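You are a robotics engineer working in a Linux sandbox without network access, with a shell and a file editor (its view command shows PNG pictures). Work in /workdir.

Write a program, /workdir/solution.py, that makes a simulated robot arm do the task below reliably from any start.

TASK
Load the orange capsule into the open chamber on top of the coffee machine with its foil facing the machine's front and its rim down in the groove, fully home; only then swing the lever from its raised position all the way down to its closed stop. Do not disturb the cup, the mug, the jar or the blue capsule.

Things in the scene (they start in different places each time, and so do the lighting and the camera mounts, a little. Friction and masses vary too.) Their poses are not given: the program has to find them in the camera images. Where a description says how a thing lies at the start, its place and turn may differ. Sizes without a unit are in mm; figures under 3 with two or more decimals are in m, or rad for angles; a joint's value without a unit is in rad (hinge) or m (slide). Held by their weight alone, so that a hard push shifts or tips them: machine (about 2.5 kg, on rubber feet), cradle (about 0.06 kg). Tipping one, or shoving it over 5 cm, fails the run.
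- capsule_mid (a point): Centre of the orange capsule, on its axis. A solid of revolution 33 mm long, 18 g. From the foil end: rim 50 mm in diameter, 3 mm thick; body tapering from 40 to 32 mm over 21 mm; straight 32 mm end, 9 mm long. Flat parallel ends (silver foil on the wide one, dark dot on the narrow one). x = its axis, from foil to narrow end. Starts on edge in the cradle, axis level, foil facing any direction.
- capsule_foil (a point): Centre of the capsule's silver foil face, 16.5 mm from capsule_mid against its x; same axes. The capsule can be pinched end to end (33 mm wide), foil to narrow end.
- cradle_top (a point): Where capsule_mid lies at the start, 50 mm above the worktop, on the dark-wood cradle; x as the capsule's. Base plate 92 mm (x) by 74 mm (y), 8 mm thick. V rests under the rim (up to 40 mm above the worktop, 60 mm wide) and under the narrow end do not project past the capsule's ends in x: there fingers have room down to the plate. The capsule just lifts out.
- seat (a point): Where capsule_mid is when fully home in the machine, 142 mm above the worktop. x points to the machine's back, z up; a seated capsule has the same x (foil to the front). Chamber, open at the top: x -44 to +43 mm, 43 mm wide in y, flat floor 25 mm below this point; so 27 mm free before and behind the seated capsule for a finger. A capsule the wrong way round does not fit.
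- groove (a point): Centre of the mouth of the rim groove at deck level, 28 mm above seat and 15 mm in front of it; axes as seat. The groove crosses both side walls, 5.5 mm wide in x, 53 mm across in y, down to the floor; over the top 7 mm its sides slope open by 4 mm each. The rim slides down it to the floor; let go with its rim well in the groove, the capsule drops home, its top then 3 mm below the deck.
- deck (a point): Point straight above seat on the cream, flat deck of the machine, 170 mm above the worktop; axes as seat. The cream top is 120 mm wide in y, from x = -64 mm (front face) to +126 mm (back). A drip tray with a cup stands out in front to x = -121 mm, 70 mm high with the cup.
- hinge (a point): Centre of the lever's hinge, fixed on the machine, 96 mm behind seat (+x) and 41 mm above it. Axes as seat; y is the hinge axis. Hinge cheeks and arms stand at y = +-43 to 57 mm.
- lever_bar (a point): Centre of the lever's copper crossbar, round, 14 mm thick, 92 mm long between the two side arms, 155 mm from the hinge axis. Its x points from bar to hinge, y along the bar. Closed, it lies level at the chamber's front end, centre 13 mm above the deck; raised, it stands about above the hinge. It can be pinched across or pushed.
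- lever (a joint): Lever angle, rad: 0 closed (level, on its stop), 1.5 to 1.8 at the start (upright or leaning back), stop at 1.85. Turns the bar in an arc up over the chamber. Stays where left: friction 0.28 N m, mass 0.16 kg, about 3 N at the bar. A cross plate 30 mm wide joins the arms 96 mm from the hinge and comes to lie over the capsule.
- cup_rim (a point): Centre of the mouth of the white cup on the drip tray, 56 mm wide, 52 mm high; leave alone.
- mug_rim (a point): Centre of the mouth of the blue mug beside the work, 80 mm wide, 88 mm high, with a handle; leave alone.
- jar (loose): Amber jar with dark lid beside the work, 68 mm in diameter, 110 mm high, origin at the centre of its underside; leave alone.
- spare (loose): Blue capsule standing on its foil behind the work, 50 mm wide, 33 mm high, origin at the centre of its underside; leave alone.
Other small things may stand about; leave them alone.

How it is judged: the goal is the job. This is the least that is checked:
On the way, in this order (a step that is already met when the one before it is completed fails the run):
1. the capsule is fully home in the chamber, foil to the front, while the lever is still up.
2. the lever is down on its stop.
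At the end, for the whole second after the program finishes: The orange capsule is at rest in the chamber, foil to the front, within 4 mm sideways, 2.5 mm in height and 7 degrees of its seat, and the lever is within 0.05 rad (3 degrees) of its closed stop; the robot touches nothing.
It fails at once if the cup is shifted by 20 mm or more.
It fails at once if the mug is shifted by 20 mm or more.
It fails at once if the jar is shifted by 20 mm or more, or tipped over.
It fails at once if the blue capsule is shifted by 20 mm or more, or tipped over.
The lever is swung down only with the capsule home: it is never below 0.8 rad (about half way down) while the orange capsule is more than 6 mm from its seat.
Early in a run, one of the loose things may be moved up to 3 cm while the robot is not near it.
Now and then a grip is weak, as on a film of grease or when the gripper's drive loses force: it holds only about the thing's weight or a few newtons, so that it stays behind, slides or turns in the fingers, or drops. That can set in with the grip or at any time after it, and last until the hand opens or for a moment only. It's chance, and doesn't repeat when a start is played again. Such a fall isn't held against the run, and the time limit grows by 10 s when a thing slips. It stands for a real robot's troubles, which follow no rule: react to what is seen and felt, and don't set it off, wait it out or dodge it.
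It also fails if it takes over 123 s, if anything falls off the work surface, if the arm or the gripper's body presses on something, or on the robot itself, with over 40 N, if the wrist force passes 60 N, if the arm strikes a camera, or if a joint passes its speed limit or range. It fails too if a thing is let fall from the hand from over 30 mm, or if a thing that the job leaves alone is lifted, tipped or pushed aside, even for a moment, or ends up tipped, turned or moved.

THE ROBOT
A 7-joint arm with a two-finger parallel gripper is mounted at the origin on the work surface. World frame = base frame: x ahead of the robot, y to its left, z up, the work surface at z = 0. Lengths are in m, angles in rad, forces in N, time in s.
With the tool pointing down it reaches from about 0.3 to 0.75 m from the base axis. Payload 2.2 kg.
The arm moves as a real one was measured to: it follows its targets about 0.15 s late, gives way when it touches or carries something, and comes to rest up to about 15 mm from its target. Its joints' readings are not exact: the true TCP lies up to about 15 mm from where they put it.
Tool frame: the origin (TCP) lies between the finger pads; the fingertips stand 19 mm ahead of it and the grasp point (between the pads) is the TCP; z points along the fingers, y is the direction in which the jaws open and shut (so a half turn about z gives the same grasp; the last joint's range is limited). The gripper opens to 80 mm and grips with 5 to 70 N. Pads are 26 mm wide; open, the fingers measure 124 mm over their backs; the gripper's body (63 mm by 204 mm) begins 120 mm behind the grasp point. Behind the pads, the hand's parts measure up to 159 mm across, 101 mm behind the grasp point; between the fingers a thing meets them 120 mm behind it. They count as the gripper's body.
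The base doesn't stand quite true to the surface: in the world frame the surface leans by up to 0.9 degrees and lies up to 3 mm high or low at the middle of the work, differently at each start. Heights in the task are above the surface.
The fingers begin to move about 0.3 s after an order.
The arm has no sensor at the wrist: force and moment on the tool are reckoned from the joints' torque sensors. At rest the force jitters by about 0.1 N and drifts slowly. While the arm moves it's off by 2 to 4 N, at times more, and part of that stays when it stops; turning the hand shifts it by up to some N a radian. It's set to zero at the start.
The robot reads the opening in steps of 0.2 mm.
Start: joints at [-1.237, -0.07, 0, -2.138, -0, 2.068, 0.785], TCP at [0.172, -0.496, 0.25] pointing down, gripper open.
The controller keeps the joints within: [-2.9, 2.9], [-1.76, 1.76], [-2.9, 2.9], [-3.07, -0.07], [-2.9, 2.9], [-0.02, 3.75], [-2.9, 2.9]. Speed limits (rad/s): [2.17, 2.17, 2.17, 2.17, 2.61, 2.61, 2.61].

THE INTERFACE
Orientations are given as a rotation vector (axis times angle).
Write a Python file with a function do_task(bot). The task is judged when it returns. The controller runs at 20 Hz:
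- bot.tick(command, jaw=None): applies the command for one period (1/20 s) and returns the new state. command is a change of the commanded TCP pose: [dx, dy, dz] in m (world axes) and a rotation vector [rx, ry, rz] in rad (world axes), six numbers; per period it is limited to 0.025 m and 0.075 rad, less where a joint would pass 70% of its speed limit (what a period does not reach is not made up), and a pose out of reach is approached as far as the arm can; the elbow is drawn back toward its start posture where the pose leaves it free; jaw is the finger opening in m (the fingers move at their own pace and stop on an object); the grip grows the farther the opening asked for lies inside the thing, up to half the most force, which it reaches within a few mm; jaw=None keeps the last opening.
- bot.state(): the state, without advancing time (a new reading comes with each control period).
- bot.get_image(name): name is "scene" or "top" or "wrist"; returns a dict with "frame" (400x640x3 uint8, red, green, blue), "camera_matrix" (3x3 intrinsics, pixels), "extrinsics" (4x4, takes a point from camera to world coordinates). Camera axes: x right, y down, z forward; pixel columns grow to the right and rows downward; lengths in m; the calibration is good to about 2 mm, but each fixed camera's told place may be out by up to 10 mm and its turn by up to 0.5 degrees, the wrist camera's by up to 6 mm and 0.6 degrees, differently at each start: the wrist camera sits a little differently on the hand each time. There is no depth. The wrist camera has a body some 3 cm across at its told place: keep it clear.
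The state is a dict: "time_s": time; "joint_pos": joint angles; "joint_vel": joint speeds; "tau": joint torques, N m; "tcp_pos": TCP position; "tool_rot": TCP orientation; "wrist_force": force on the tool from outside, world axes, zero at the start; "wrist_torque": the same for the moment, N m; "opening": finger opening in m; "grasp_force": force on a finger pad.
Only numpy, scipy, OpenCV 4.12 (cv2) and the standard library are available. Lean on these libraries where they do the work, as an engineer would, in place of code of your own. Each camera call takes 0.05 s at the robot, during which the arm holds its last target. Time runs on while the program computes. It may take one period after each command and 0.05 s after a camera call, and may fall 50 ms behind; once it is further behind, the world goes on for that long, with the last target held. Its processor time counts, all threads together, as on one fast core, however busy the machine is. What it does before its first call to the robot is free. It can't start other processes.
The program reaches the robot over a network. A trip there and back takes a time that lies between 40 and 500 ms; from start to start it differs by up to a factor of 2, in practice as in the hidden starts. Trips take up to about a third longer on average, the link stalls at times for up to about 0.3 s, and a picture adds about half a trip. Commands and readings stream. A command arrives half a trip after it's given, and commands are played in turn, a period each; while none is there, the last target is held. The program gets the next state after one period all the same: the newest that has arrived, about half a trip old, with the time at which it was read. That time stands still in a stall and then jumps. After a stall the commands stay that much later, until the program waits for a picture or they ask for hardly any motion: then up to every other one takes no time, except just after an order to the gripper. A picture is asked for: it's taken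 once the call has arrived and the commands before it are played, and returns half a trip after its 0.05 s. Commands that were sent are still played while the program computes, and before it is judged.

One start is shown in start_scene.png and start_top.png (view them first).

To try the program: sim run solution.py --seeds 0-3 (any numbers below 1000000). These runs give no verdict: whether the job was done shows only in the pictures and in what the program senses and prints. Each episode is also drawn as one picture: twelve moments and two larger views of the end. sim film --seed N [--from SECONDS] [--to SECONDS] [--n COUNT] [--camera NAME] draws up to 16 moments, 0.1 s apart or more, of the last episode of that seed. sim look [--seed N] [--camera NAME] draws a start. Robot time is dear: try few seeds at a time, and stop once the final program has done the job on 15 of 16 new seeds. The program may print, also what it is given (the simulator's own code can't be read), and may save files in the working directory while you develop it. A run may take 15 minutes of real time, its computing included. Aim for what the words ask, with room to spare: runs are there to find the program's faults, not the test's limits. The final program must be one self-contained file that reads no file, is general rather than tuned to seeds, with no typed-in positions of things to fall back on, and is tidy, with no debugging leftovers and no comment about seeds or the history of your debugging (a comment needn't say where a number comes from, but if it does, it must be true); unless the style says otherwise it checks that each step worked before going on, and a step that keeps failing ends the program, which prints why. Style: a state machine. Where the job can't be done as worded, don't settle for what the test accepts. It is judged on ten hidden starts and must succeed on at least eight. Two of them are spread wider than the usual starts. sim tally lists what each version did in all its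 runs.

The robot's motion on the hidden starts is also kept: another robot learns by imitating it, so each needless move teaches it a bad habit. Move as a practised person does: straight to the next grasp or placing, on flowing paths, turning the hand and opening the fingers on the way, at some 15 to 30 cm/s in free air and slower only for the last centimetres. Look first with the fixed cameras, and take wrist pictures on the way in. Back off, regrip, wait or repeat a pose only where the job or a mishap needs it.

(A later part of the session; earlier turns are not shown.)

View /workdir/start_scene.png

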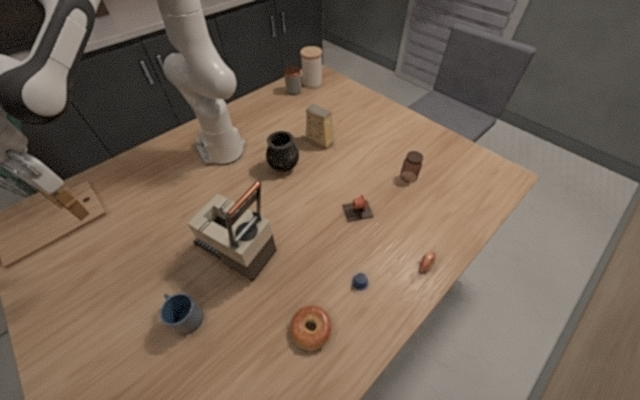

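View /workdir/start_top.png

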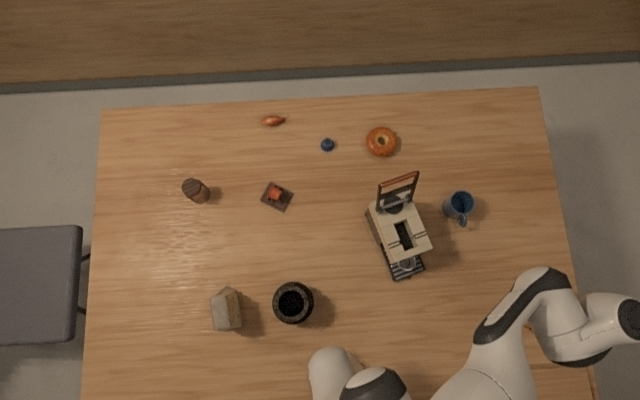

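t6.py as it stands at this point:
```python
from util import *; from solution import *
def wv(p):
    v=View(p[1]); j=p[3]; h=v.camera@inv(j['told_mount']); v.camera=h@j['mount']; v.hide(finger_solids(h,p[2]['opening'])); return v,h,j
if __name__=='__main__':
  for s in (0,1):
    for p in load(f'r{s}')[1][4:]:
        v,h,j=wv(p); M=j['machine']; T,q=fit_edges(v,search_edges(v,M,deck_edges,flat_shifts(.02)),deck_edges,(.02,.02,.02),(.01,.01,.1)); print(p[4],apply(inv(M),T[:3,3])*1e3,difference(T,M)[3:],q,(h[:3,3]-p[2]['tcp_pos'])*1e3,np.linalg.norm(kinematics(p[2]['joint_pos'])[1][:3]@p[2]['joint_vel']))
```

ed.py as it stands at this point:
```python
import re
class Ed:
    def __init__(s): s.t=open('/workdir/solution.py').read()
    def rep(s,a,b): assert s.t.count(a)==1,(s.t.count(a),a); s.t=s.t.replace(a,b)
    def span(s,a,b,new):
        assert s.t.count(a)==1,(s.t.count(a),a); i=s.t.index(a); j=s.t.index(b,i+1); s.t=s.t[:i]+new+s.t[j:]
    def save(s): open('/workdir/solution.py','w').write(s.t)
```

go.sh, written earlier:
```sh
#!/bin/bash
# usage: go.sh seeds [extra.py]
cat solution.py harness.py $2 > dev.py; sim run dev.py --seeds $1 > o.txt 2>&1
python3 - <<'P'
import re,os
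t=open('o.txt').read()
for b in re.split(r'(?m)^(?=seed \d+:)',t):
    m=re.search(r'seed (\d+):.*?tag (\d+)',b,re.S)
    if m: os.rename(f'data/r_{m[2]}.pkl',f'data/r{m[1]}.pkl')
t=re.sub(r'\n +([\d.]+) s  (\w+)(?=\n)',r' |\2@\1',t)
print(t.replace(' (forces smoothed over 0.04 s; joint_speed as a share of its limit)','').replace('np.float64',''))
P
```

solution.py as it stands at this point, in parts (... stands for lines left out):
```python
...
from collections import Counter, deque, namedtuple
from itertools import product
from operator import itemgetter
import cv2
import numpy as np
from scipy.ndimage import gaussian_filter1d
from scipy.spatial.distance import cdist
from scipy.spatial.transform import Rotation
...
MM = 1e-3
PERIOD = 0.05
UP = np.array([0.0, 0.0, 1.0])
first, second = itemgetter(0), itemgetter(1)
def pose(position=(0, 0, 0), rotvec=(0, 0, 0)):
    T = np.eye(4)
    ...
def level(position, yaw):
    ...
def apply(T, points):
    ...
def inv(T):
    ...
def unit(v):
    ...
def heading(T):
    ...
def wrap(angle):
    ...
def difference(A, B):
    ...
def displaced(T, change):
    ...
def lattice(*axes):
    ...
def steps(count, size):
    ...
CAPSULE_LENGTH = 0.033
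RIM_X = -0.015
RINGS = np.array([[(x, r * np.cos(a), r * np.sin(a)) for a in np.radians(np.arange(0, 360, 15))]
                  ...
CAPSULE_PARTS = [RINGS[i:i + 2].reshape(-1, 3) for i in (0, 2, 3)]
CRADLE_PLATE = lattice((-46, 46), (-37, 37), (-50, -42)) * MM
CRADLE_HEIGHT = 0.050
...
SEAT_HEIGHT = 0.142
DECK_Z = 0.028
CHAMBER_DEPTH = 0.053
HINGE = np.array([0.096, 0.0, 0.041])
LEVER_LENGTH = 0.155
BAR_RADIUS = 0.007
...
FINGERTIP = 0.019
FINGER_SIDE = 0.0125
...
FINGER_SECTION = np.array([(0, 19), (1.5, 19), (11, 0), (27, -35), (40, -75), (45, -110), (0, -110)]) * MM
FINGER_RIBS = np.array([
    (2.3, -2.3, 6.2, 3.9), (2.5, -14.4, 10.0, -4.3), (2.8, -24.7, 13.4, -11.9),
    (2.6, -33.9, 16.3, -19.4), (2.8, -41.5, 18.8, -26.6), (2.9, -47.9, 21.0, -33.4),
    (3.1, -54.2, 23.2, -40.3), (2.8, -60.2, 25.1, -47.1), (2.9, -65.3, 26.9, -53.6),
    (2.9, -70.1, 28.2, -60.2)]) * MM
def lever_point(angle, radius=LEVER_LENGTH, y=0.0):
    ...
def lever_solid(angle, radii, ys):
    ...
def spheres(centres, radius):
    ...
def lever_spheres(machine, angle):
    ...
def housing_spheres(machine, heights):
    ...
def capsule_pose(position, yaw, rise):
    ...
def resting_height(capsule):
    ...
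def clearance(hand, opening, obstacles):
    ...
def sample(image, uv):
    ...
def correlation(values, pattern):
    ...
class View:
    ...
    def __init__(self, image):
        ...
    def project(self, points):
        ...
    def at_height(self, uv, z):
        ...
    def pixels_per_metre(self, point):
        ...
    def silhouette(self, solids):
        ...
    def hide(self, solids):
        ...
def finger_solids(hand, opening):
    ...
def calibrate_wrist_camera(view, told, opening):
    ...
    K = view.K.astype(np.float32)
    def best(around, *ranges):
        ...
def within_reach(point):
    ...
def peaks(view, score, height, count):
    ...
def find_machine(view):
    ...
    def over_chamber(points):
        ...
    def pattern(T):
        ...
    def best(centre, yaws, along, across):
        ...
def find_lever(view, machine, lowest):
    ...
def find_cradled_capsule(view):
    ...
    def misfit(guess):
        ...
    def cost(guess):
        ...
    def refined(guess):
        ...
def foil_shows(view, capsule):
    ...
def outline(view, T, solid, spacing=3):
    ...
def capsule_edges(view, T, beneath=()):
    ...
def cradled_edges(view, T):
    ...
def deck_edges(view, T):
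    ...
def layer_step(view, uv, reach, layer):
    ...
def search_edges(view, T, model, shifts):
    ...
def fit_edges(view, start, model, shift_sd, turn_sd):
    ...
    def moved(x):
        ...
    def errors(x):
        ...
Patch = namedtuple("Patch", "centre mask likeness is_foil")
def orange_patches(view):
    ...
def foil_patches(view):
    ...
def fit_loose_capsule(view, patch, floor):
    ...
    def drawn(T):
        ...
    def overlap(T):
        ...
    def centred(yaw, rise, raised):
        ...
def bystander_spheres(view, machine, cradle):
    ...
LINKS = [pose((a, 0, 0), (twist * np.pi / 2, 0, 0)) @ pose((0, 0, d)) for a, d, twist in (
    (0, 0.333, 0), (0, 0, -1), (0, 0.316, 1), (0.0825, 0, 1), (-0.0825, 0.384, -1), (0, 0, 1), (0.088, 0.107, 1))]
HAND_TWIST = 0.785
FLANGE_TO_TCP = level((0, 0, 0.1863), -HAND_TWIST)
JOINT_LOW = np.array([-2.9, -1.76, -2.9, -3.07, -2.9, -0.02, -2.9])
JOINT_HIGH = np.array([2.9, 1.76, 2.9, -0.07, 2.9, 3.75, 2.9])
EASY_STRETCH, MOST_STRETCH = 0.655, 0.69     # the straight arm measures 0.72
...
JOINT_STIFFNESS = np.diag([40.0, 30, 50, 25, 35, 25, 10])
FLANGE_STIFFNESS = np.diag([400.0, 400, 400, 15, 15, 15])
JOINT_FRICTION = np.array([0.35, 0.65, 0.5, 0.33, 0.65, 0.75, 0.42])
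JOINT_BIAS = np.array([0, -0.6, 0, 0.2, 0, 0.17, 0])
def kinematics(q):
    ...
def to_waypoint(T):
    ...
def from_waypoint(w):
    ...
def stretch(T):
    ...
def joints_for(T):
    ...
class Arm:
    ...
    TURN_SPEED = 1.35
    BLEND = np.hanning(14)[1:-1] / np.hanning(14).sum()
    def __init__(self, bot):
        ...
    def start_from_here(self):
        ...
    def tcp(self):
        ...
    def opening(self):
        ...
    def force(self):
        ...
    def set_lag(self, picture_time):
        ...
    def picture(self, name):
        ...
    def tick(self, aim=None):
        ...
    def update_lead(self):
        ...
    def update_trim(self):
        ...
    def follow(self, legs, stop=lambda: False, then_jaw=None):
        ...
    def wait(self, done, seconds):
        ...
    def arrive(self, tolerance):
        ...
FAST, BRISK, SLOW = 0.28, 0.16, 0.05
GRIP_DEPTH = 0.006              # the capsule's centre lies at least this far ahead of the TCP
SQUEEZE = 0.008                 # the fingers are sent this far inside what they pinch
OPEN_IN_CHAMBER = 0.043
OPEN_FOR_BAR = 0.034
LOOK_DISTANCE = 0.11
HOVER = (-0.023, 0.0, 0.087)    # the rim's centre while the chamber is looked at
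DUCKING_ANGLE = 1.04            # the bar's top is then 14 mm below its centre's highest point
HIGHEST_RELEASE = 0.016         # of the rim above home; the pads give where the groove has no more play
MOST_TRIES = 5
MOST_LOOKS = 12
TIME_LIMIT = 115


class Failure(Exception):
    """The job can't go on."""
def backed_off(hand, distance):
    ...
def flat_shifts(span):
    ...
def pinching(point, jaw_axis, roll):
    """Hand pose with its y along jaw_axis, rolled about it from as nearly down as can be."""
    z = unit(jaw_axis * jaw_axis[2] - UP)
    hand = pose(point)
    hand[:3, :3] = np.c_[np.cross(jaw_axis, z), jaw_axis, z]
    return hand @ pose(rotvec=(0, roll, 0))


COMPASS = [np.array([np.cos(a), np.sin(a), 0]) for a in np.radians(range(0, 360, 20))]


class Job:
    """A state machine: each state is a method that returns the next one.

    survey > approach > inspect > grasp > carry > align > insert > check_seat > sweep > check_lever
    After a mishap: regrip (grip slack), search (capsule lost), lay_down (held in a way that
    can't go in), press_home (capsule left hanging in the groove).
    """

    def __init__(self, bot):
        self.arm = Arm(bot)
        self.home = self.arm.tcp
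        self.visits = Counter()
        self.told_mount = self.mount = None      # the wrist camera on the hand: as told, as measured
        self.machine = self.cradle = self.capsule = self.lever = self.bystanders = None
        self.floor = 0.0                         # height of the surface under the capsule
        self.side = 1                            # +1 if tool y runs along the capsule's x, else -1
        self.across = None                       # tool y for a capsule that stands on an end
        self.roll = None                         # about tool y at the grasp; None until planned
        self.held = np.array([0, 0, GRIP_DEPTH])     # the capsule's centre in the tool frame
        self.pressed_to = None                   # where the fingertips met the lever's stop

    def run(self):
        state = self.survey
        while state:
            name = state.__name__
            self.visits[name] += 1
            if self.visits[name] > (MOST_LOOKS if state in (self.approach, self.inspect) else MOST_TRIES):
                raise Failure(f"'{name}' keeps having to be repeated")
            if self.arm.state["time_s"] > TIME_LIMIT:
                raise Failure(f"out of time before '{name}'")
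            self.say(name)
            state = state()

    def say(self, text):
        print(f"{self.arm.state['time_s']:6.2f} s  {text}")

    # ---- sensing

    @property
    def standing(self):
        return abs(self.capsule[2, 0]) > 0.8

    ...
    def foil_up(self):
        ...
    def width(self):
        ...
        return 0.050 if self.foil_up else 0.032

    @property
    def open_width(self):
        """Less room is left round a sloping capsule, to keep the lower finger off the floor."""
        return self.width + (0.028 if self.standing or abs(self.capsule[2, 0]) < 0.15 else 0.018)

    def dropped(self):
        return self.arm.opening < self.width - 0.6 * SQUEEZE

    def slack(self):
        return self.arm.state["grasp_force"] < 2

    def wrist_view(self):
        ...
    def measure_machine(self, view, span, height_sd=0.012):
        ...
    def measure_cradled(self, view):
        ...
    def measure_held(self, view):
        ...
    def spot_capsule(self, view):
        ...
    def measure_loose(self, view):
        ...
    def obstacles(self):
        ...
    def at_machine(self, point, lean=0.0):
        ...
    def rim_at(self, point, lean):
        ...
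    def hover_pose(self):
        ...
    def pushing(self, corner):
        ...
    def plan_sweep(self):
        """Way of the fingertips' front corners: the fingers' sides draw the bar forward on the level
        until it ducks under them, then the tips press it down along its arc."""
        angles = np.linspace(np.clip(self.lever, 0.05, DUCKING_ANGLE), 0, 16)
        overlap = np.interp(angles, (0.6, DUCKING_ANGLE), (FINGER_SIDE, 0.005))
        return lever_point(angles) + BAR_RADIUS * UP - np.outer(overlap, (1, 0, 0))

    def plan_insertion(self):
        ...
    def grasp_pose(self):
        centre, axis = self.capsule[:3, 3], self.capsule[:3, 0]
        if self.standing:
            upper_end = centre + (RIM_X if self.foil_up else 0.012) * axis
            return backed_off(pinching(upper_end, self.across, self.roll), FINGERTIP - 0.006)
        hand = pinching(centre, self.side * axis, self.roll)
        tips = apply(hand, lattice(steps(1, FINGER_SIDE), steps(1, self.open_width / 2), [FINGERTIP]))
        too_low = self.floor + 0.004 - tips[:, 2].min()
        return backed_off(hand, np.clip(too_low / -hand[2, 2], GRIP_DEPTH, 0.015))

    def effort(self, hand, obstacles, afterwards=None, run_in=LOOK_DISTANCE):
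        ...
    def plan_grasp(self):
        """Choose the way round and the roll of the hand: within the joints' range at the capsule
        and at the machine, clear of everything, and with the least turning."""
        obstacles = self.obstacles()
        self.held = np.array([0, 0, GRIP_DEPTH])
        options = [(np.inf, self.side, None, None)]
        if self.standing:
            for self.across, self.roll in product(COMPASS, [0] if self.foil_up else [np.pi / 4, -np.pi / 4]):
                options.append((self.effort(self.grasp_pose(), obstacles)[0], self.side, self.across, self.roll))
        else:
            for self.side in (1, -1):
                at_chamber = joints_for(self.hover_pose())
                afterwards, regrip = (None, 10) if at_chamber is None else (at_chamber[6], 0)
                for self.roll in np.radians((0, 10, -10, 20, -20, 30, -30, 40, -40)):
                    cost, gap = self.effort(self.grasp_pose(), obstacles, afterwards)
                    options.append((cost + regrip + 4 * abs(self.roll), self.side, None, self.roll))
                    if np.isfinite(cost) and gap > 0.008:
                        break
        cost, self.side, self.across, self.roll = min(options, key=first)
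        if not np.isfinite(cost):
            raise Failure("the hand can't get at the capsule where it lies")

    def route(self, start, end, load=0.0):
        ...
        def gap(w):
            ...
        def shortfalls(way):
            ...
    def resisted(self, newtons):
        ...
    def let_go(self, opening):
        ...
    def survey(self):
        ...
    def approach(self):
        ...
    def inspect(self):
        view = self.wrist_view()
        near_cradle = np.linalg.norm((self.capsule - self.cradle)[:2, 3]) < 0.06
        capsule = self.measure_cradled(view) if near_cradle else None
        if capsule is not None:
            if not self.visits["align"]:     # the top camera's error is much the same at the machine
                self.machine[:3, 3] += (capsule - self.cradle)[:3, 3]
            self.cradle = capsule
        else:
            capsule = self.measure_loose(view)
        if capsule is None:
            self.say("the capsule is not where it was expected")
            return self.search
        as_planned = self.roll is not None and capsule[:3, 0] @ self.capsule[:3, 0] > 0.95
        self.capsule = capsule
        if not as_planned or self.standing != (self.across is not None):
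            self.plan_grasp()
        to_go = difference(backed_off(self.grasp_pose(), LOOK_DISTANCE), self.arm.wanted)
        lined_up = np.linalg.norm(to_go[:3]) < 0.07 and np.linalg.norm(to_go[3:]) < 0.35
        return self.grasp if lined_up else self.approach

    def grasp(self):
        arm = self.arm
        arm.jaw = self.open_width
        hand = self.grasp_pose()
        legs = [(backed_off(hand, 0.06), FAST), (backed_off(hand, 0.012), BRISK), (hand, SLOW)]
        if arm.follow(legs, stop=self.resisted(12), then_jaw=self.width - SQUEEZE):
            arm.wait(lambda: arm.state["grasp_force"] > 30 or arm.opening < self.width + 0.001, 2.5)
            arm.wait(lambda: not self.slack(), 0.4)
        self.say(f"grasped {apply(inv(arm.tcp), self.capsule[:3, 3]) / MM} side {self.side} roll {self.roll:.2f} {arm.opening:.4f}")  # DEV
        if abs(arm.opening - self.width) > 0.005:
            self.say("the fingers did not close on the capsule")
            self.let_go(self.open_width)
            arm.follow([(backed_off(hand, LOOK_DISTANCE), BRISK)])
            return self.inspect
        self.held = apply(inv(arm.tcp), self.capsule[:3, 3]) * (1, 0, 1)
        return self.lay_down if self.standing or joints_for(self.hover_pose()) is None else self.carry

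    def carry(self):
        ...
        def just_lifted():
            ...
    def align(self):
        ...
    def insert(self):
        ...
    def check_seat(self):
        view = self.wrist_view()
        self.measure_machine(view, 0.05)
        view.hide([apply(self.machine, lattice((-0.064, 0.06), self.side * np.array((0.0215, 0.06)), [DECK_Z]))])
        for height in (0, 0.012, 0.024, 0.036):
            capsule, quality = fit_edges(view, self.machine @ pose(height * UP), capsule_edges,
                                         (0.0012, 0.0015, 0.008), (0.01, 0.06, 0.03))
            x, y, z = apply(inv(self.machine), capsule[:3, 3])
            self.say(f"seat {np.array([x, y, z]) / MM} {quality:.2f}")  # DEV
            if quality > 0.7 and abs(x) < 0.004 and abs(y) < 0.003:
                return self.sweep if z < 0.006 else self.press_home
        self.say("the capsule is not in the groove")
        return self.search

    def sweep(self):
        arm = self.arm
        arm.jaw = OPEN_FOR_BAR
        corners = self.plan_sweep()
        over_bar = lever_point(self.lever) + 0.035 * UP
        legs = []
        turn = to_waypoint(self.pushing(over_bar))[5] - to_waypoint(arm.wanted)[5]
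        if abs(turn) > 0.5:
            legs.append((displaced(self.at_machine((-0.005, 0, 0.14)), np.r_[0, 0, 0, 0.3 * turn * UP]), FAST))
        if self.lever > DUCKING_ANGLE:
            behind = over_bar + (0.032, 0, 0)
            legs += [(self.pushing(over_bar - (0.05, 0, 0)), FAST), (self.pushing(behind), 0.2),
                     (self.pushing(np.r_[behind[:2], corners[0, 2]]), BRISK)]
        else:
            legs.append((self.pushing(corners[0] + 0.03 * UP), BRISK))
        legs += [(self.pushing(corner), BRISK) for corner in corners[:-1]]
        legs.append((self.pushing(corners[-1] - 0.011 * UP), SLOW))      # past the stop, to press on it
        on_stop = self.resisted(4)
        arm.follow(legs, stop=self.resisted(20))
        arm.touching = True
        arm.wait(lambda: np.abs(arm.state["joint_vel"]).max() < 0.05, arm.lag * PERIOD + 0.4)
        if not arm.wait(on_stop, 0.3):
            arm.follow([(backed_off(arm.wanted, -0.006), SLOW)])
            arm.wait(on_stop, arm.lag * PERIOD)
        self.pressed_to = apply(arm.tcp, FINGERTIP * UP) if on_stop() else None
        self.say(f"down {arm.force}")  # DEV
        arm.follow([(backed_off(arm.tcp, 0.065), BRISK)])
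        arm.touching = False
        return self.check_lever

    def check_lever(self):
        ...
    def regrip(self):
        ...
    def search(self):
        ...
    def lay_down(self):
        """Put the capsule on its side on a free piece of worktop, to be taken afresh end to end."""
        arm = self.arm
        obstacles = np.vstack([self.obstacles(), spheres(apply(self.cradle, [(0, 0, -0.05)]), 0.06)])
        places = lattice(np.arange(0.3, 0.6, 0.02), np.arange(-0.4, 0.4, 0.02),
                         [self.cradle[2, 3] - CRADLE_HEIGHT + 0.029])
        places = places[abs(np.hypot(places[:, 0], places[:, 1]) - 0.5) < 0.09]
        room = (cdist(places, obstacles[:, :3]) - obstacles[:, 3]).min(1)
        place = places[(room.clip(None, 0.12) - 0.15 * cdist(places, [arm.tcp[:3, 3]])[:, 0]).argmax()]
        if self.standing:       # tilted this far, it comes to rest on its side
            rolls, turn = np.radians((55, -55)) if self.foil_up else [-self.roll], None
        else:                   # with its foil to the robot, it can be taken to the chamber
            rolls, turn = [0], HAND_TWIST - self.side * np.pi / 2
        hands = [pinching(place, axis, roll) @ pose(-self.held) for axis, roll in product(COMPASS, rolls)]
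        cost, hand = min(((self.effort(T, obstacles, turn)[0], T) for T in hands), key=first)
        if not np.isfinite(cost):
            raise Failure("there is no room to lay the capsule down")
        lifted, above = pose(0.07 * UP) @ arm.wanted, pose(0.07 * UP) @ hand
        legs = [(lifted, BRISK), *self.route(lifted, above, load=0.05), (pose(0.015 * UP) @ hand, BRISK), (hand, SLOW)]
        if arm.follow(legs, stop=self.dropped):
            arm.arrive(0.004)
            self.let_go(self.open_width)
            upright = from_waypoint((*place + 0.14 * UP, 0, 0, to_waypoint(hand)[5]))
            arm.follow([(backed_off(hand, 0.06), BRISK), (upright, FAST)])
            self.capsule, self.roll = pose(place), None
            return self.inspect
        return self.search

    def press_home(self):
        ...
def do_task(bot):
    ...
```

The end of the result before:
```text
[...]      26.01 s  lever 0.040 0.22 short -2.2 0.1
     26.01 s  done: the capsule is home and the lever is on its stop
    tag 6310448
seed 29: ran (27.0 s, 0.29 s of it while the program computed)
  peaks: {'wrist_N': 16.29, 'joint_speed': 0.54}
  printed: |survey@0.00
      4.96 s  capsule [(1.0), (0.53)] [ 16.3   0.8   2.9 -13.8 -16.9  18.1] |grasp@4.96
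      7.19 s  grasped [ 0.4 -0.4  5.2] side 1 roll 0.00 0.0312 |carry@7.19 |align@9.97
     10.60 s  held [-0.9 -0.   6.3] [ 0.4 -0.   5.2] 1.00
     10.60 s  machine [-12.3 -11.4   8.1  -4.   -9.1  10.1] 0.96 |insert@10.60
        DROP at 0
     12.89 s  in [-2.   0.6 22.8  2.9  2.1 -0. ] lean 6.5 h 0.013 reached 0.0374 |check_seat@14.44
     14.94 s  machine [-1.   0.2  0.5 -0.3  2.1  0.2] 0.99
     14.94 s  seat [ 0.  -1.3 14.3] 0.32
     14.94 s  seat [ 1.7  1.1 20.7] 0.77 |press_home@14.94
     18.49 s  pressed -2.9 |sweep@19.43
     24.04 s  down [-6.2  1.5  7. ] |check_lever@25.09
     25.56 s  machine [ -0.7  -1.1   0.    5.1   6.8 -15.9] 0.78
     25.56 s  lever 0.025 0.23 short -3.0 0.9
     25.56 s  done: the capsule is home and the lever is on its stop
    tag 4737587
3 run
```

```bash
cd /workdir; cat > sw.py <<'E'
import sys; from t6 import *
ims=[]
for s in sys.argv[1:]:
    log,pics,n=load('r'+s); i=[k for k,x in enumerate(n) if x[1]=='sweep'][0]; L=log[n[i][0]:n[i+1][0]]; p=[p for p in pics if p[4]=='check_lever'][0]; M=p[3]['machine']; im=np.full((500,560,3),255,np.uint8)
    px=lambda P:np.c_[(np.atleast_2d(P)[:,0]+.09)*2000,(.27-np.atleast_2d(P)[:,2])*2000].astype(np.int32)
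    for a in np.linspace(0,p[3]['lever'],14): cv2.circle(im,tuple(px(lever_point(a))[0]),14,(200,160,120))
    c=[-FINGER_SIDE,0,FINGERTIP]; A=np.array([apply(inv(M)@pose(l[3]['tcp_pos'],l[3]['tool_rot']),c) for l in L]); W=np.array([apply(inv(M)@l[0],c) for l in L])
    cv2.polylines(im,[px(W)],False,(0,170,0)); cv2.polylines(im,[px(A)],False,(255,0,0))
    for a,l in list(zip(A,L))[35:]: cv2.line(im,tuple(px(a)[0]),tuple(px(a+(l[3]['wrist_force']-p[2]['wrist_force'])@M[:3,:3]*.003)[0]),(120,120,255))
    cv2.putText(im,s,(5,20),0,.7,(0,0,0)); ims.append(im)
grid(ims,3)
E
python3 sw.py 28 29 26 25 18 15
```

View /workdir/m.png

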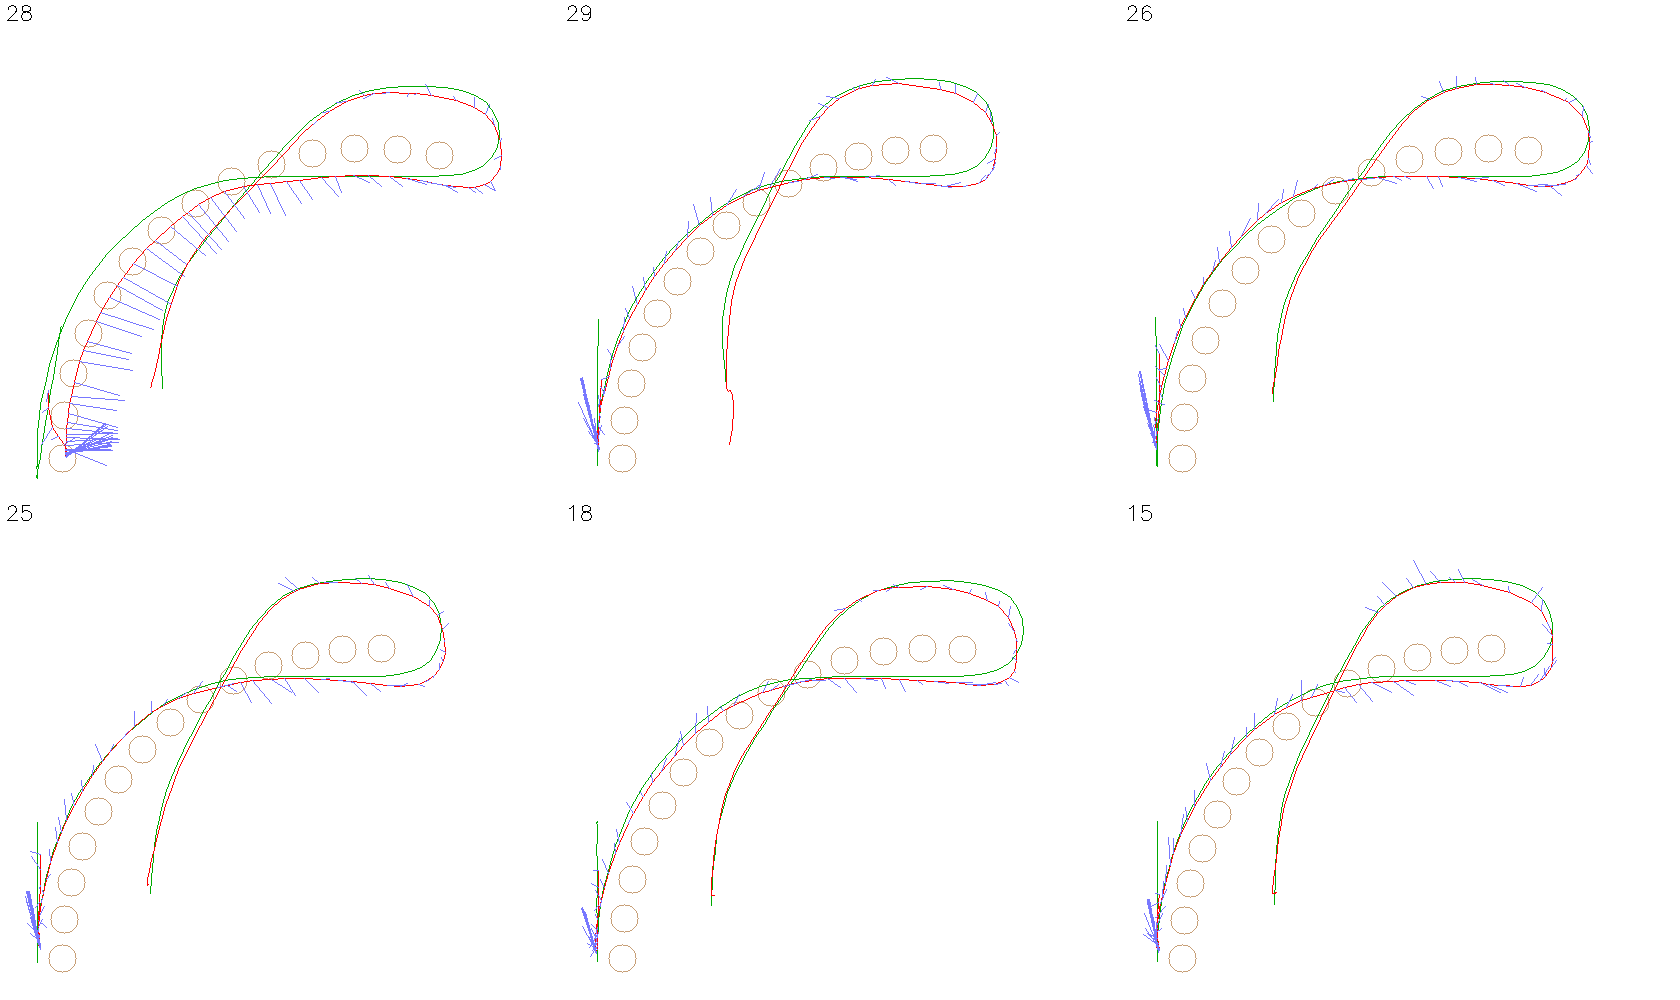

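```bash
cd /workdir; python3 - <<'E'
from ed import *
e=Ed()
e.rep("DUCKING_ANGLE = 1.04            # the bar's top is then 14 mm below its centre's highest point","DUCKING_ANGLE = 1.15            # much lower, friction can jam the bar against the fingers' sides")
e.span("        angles = np.linspace(np.clip(self.lever","        return lever_point(angles) + BAR",'''        ducking = DUCKING_ANGLE - 0.05 * (self.visits["sweep"] - 1)      # reach deeper after a miss
        angles = np.linspace(np.clip(self.lever, 0.05, ducking), 0, 16)
        overlap = np.interp(angles, (0.65, ducking), (FINGER_SIDE, 0.003))
''')
e.rep("if self.lever > DUCKING_ANGLE:","if self.lever > 0.95:")
e.rep("corners[0, 2]])","corners[0, 2] - 0.005])")
e.rep("z < 0.006 else","z < 0.007 else")
e.span("    @property\n    def standing","    def dropped",'''    @property
    def foil_down(self):
        return self.capsule[2, 0] > 0.8

    @property
    def foil_up(self):
        return self.capsule[2, 0] < -0.8

    @property
    def width(self):
        """Of the capsule where it is pinched: end to end, across the narrow end or across the rim."""
        if self.across is None:
            return CAPSULE_LENGTH
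        return 0.032 if self.foil_down else 0.050

    @property
    def open_width(self):
        """Less room is left along a sloping capsule, to keep the lower finger off the floor."""
        return self.width + (0.018 if self.across is None and abs(self.capsule[2, 0]) > 0.15 else 0.028)

''')
e.rep('''        if self.standing:
            upper_end = centre + (RIM_X if self.foil_up else 0.012) * axis
            return backed_off(pinching(upper_end,''','''        if self.across is not None:
            end = centre + (0.012 if self.foil_down else RIM_X) * axis
            return backed_off(pinching(end,''')
e.span("        options = [(np.inf","        cost, self.side, self.across",'''        self.across = None
        options = []
        if self.foil_down:
            crosswise = product(COMPASS, (np.pi / 4, -np.pi / 4))
        elif self.foil_up:
            crosswise = product(COMPASS, [0])
        else:
            crosswise = [(k * unit(np.cross(self.capsule[:3, 0], UP)), 0) for k in (1, -1)]
            for self.side in (1, -1):
                at_chamber = joints_for(self.hover_pose())
                afterwards, extra = (None, LAY_DOWN_COST) if at_chamber is None else (at_chamber[6], 0)
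                for self.roll in np.radians((0, 10, -10, 20, -20, 30, -30, 40, -40)):
                    cost, gap = self.effort(self.grasp_pose(), obstacles, afterwards)
                    options.append((cost + extra + 4 * abs(self.roll), self.side, None, self.roll))
                    if np.isfinite(cost) and gap > 0.008:
                        break
        for self.across, self.roll in crosswise:
            cost, _ = self.effort(self.grasp_pose(), obstacles)
            options.append((cost + 1.5 * LAY_DOWN_COST, self.side, self.across, self.roll))
''')
e.rep("MOST_TRIES = 5","LAY_DOWN_COST = 10              # in radians of wrist turning\nMOST_TRIES = 5")
e.rep(" or self.standing != (self.across is not None):",":")
e.rep("        return self.lay_down if self.standing or joints_for(self.hover_pose()) is None else self.carry","        can_go_in = self.across is None and joints_for(self.hover_pose()) is not None\n        return self.carry if can_go_in else self.lay_down")
e.rep("        if self.standing:       # tilted","        if self.foil_up or self.foil_down:      # tilted")
e.rep("        else:                   # with its foil","        else:                                   # with its foil")
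e.rep("# tool y for a capsule that stands on an end","# tool y if the capsule can't be pinched end to end")
e.save()
E
grep -n standing solution.py
cat > x.py <<'E'

_ca=Job.carry
def carry(s):
    if s.visits['carry']>1: return _ca(s)
    a=s.arm; p=s.cradle[:3,3]*[1,1,1]+[-.12,0,0]; p[2]-=.017
    H=pose(p); H[:3,:3]=a.wanted[:3,:3]; H=H@pose(rotvec=(s.side*1.0,0,0))
    a.follow([(pose(.09*UP)@a.wanted,BRISK),(pose(.09*UP)@H,BRISK),(pose(.012*UP)@H,SLOW)]); a.arrive(.003); s.let_go(.05); a.wait(lambda:False,.5)
    a.follow([(backed_off(pose(.012*UP)@H,.05),SLOW),(pose(.15*UP)@s.grasp_pose(),BRISK)]); return s.search
Job.carry=carry
E
./go.sh 13 x.py | grep -v -e drawn -e "s  lag"
cat > x.py <<'E'

_in=Job.insert
def insert(s):
    if s.visits['insert']>1: return _in(s)
    s.arm.follow([(s.rim_at((-.03 if s.side>0 else 0.0,0,.07),0.02),BRISK)]); s.let_go(.043); s.arm.follow([(s.hover_pose(),BRISK)]); return s.check_seat
Job.insert=insert
E
./go.sh 27-28 x.py | grep -v -e drawn -e "s  lag" -e "s  seat"
```

```text
seed 13: ran (52.31 s, 0.89 s of it while the program computed)
  peaks: {'wrist_N': 33.29, 'joint_speed': 0.73}
  printed: |survey@0.00
      3.32 s  capsule [(1.0), (0.33)] [ -8.6 -18.9   4.9 -22.8  -7.4  -3.2] |grasp@3.32
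      5.40 s  grasped [-1.1  0.8  5.1] side 1 roll 0.00 0.0312 |carry@5.40 |search@13.75
     15.12 s  spot wrist [ 442.9 -259.5   24.9] |inspect@16.06
     16.40 s  loose [ 453.9 -256.1   27.5] rise -20 yaw -178 gap 1.9 0.98 |grasp@16.40
     18.58 s  grasped [-3.6  2.2  9.2] side 1 roll 0.00 0.0314 |carry@18.58 |align@21.51
     22.20 s  held [-12.1   0.3  15.1] [-3.6  0.   9.2] 1.00
     22.20 s  machine [ 4.5  7.6  4.2 -4.6 -8.3 32.9] 1.00 |insert@22.20
     24.95 s  in [  11.1   -1.5   28.3   15.1 -284.6  -11.1] lean 0.5 h 0.003 reached 0.0319
     24.95 s  the rim did not go down the groove |align@26.01
     26.48 s  held [-12.5   0.3  14.2] [-12.1   0.   15.1] 1.00
     26.48 s  machine [ 0.8 -1.  -0.1  1.3  2.3 -4.4] 1.00 |insert@26.48
     28.68 s  in [  -2.    -3.2    1.1    2.8 -133.     9.3] lean 0.5 h 0.003 reached 0.0044 |check_seat@30.42
     30.87 s  machine [ 0.4 -1.1 -0.4  0.8  0.7 -2.9] 0.95
     30.87 s  seat [0. 0. 0.] 0.00
     30.87 s  seat [ 2.3  1.3 27.4] 0.15
     30.87 s  seat [ 2.6  2.  30.4] 0.38
     30.87 s  seat [ 1.1  1.1 43.9] 0.34
     30.87 s  the capsule is not in the groove |search@30.87
     31.94 s  spot wrist [503.7 184.6 181.7] |check_seat@32.52
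     32.88 s  machine [-0.  -0.2 -0.3  0.4 -0.5  0.4] 0.95
     32.88 s  seat [0. 0. 0.] 0.00
     32.88 s  seat [ 1.8  1.2 23.2] 0.11
     32.88 s  seat [ 2.2  1.7 30. ] 0.22
     32.88 s  seat [ 1.1  1.1 43.9] 0.29
     32.88 s  the capsule is not in the groove |search@32.88
     33.19 s  spot wrist [503.8 184.1 181.4] |inspect@34.09
     34.48 s  foil [505.1 182.  181.4] 0.90 |approach@34.48 |inspect@35.51
     35.88 s  foil [505.1 182.1 181.4] 0.90 |grasp@35.88
     37.93 s  grasped [-2.2 -9.3 29. ] side 1 roll 0.00 0.0446
     37.93 s  the fingers did not close on the capsule |inspect@39.78
     40.27 s  foil [517.7 179.  181.4] 0.90 |grasp@40.27
     42.32 s  grasped [-5.9 -5.6 30.7] side 1 roll 0.00 0.0482 |lay_down@42.32 |search@43.04
     44.13 s  spot wrist [525.9 178.9 181.4] |inspect@45.13
     45.48 s  foil [528.9 175.4 181.4] 0.90 |grasp@45.48
     47.63 s  grasped [-7.3  2.2 30.9] side 1 roll 0.00 0.0460 |lay_down@47.63 |search@48.38
     49.48 s  spot wrist [526.3 175.3 181.4] |inspect@50.47
     50.83 s  foil [526.8 176.2 181.4] 0.90
    Stopped: 'grasp' keeps having to be repeated
    tag 4507738
1 run

seed 27: ran (42.29 s, 1.18 s of it while the program computed)
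  peaks: {'wrist_N': 18.76, 'joint_speed': 0.38}
  printed: |survey@0.00
      3.70 s  capsule [(1.0), (0.51)] [  2.8  -5.3   5.2 -11.   -9.4  54.3] |grasp@3.70
      5.96 s  grasped [-0.1  0.2  5. ] side 1 roll 0.00 0.0312 |carry@5.96 |align@8.30
      8.96 s  held [-2.3  0.3  6.9] [-0.1  0.   5. ] 1.00
      8.96 s  machine [ 0.2 -0.  -1.8  1.7  3.9 12. ] 0.91 |insert@8.96 |check_seat@11.11
     11.68 s  machine [ 0.5  0.1  0.2 -1.9 -1.3 10.3] 0.90
     11.68 s  the capsule is not in the groove |search@11.68
     13.14 s  spot wrist [512.6  56.7 176.6] |inspect@13.99
     14.63 s  foil [513.9  55.  176.6] 0.90 |approach@14.63 |inspect@15.57
     16.20 s  foil [513.7  55.8 176.6] 0.90 |grasp@16.20
     18.35 s  grasped [ 0.2  7.5 33.2] side 1 roll 0.00 0.0492 |lay_down@18.35 |search@19.03
     20.53 s  spot wrist [510.9  57.9 176.6] |inspect@21.54
     22.18 s  foil [514.1  55.6 176.6] 0.90 |grasp@22.18
     24.43 s  grasped [ 2.8  4.4 29.9] side 1 roll 0.00 0.0500 |lay_down@24.43 |search@25.15
     26.62 s  spot wrist [512.3  58.6 176.6] |inspect@27.71
     28.27 s  foil [513.9  55.8 176.6] 0.90 |grasp@28.27
     30.56 s  grasped [-0.1  4.2 29.4] side 1 roll 0.00 0.0466 |lay_down@30.56 |search@31.25
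     32.74 s  spot wrist [512.1  58.4 176.6] |inspect@33.76
     34.50 s  foil [513.7  55.8 176.6] 0.90 |grasp@34.50
     36.76 s  grasped [ 0.8  3.1 30.2] side 1 roll 0.00 0.0509 |lay_down@36.76 |search@37.46
     39.06 s  spot wrist [512.3  58.4 176.6] |inspect@40.12
     40.75 s  foil [514.   55.7 176.6] 0.90
    Stopped: 'grasp' keeps having to be repeated
    tag 5974790
seed 28: ran (41.03 s, 1.21 s of it while the program computed)
  peaks: {'wrist_N': 21.88, 'joint_speed': 0.42}
  printed: |survey@0.00
      5.18 s  capsule [(0.97), (0.47)] [ 19.  -13.1   8.   10.9 -33.8  21.1] |grasp@5.18
      7.32 s  grasped [1.  0.1 6.1] side -1 roll 0.00 0.0322 |carry@7.32 |align@10.53
     11.03 s  held [1.3 0.4 6.8] [1.  0.  6.1] 0.92
     11.03 s  machine [-11.   -4.2  -6.   -4.1  -1.2  12.6] 0.94 |insert@11.03 |check_seat@13.24
     13.69 s  machine [  0.7  -1.    3.4   0.8  -1.6 -11.4] 0.83
     13.69 s  the capsule is not in the groove |search@13.69
     14.98 s  spot wrist [473.1 -88.8 178.4] |inspect@15.84
     16.36 s  foil [472.1 -92.1 178.4] 0.90 |grasp@16.36
     18.57 s  grasped [ 1.8 10.3 34.6] side -1 roll 0.00 0.0498 |lay_down@18.57 |search@19.26
     20.58 s  spot wrist [468.9 -85.8 178.4] |inspect@21.55
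     22.09 s  foil [468.4 -91.  178.4] 0.90 |grasp@22.09
     24.31 s  grasped [-7.4  9.4 34.2] side -1 roll 0.00 0.0498 |lay_down@24.31 |search@25.02
     26.36 s  spot wrist [466.  -81.3 178.4] |inspect@27.41
     27.93 s  foil [467.  -87.3 178.4] 0.90 |grasp@27.93
     30.14 s  grasped [ 0.3  6.4 33.7] side -1 roll 0.00 0.0490 |lay_down@30.14 |search@30.86
     32.20 s  spot wrist [469.3 -84.3 178.4] |inspect@33.18
     33.69 s  foil [466.1 -90.2 178.4] 0.90 |grasp@33.69
     35.90 s  grasped [-1.3 -9.7 30.6] side -1 roll 0.00 0.0466 |lay_down@35.90 |search@36.61
     37.97 s  spot wrist [466.6 -83.7 178.4] |inspect@38.97
     39.49 s  foil [466.5 -89.3 178.4] 0.90
    Stopped: 'grasp' keeps having to be repeated
    tag 6310448
2 run
```

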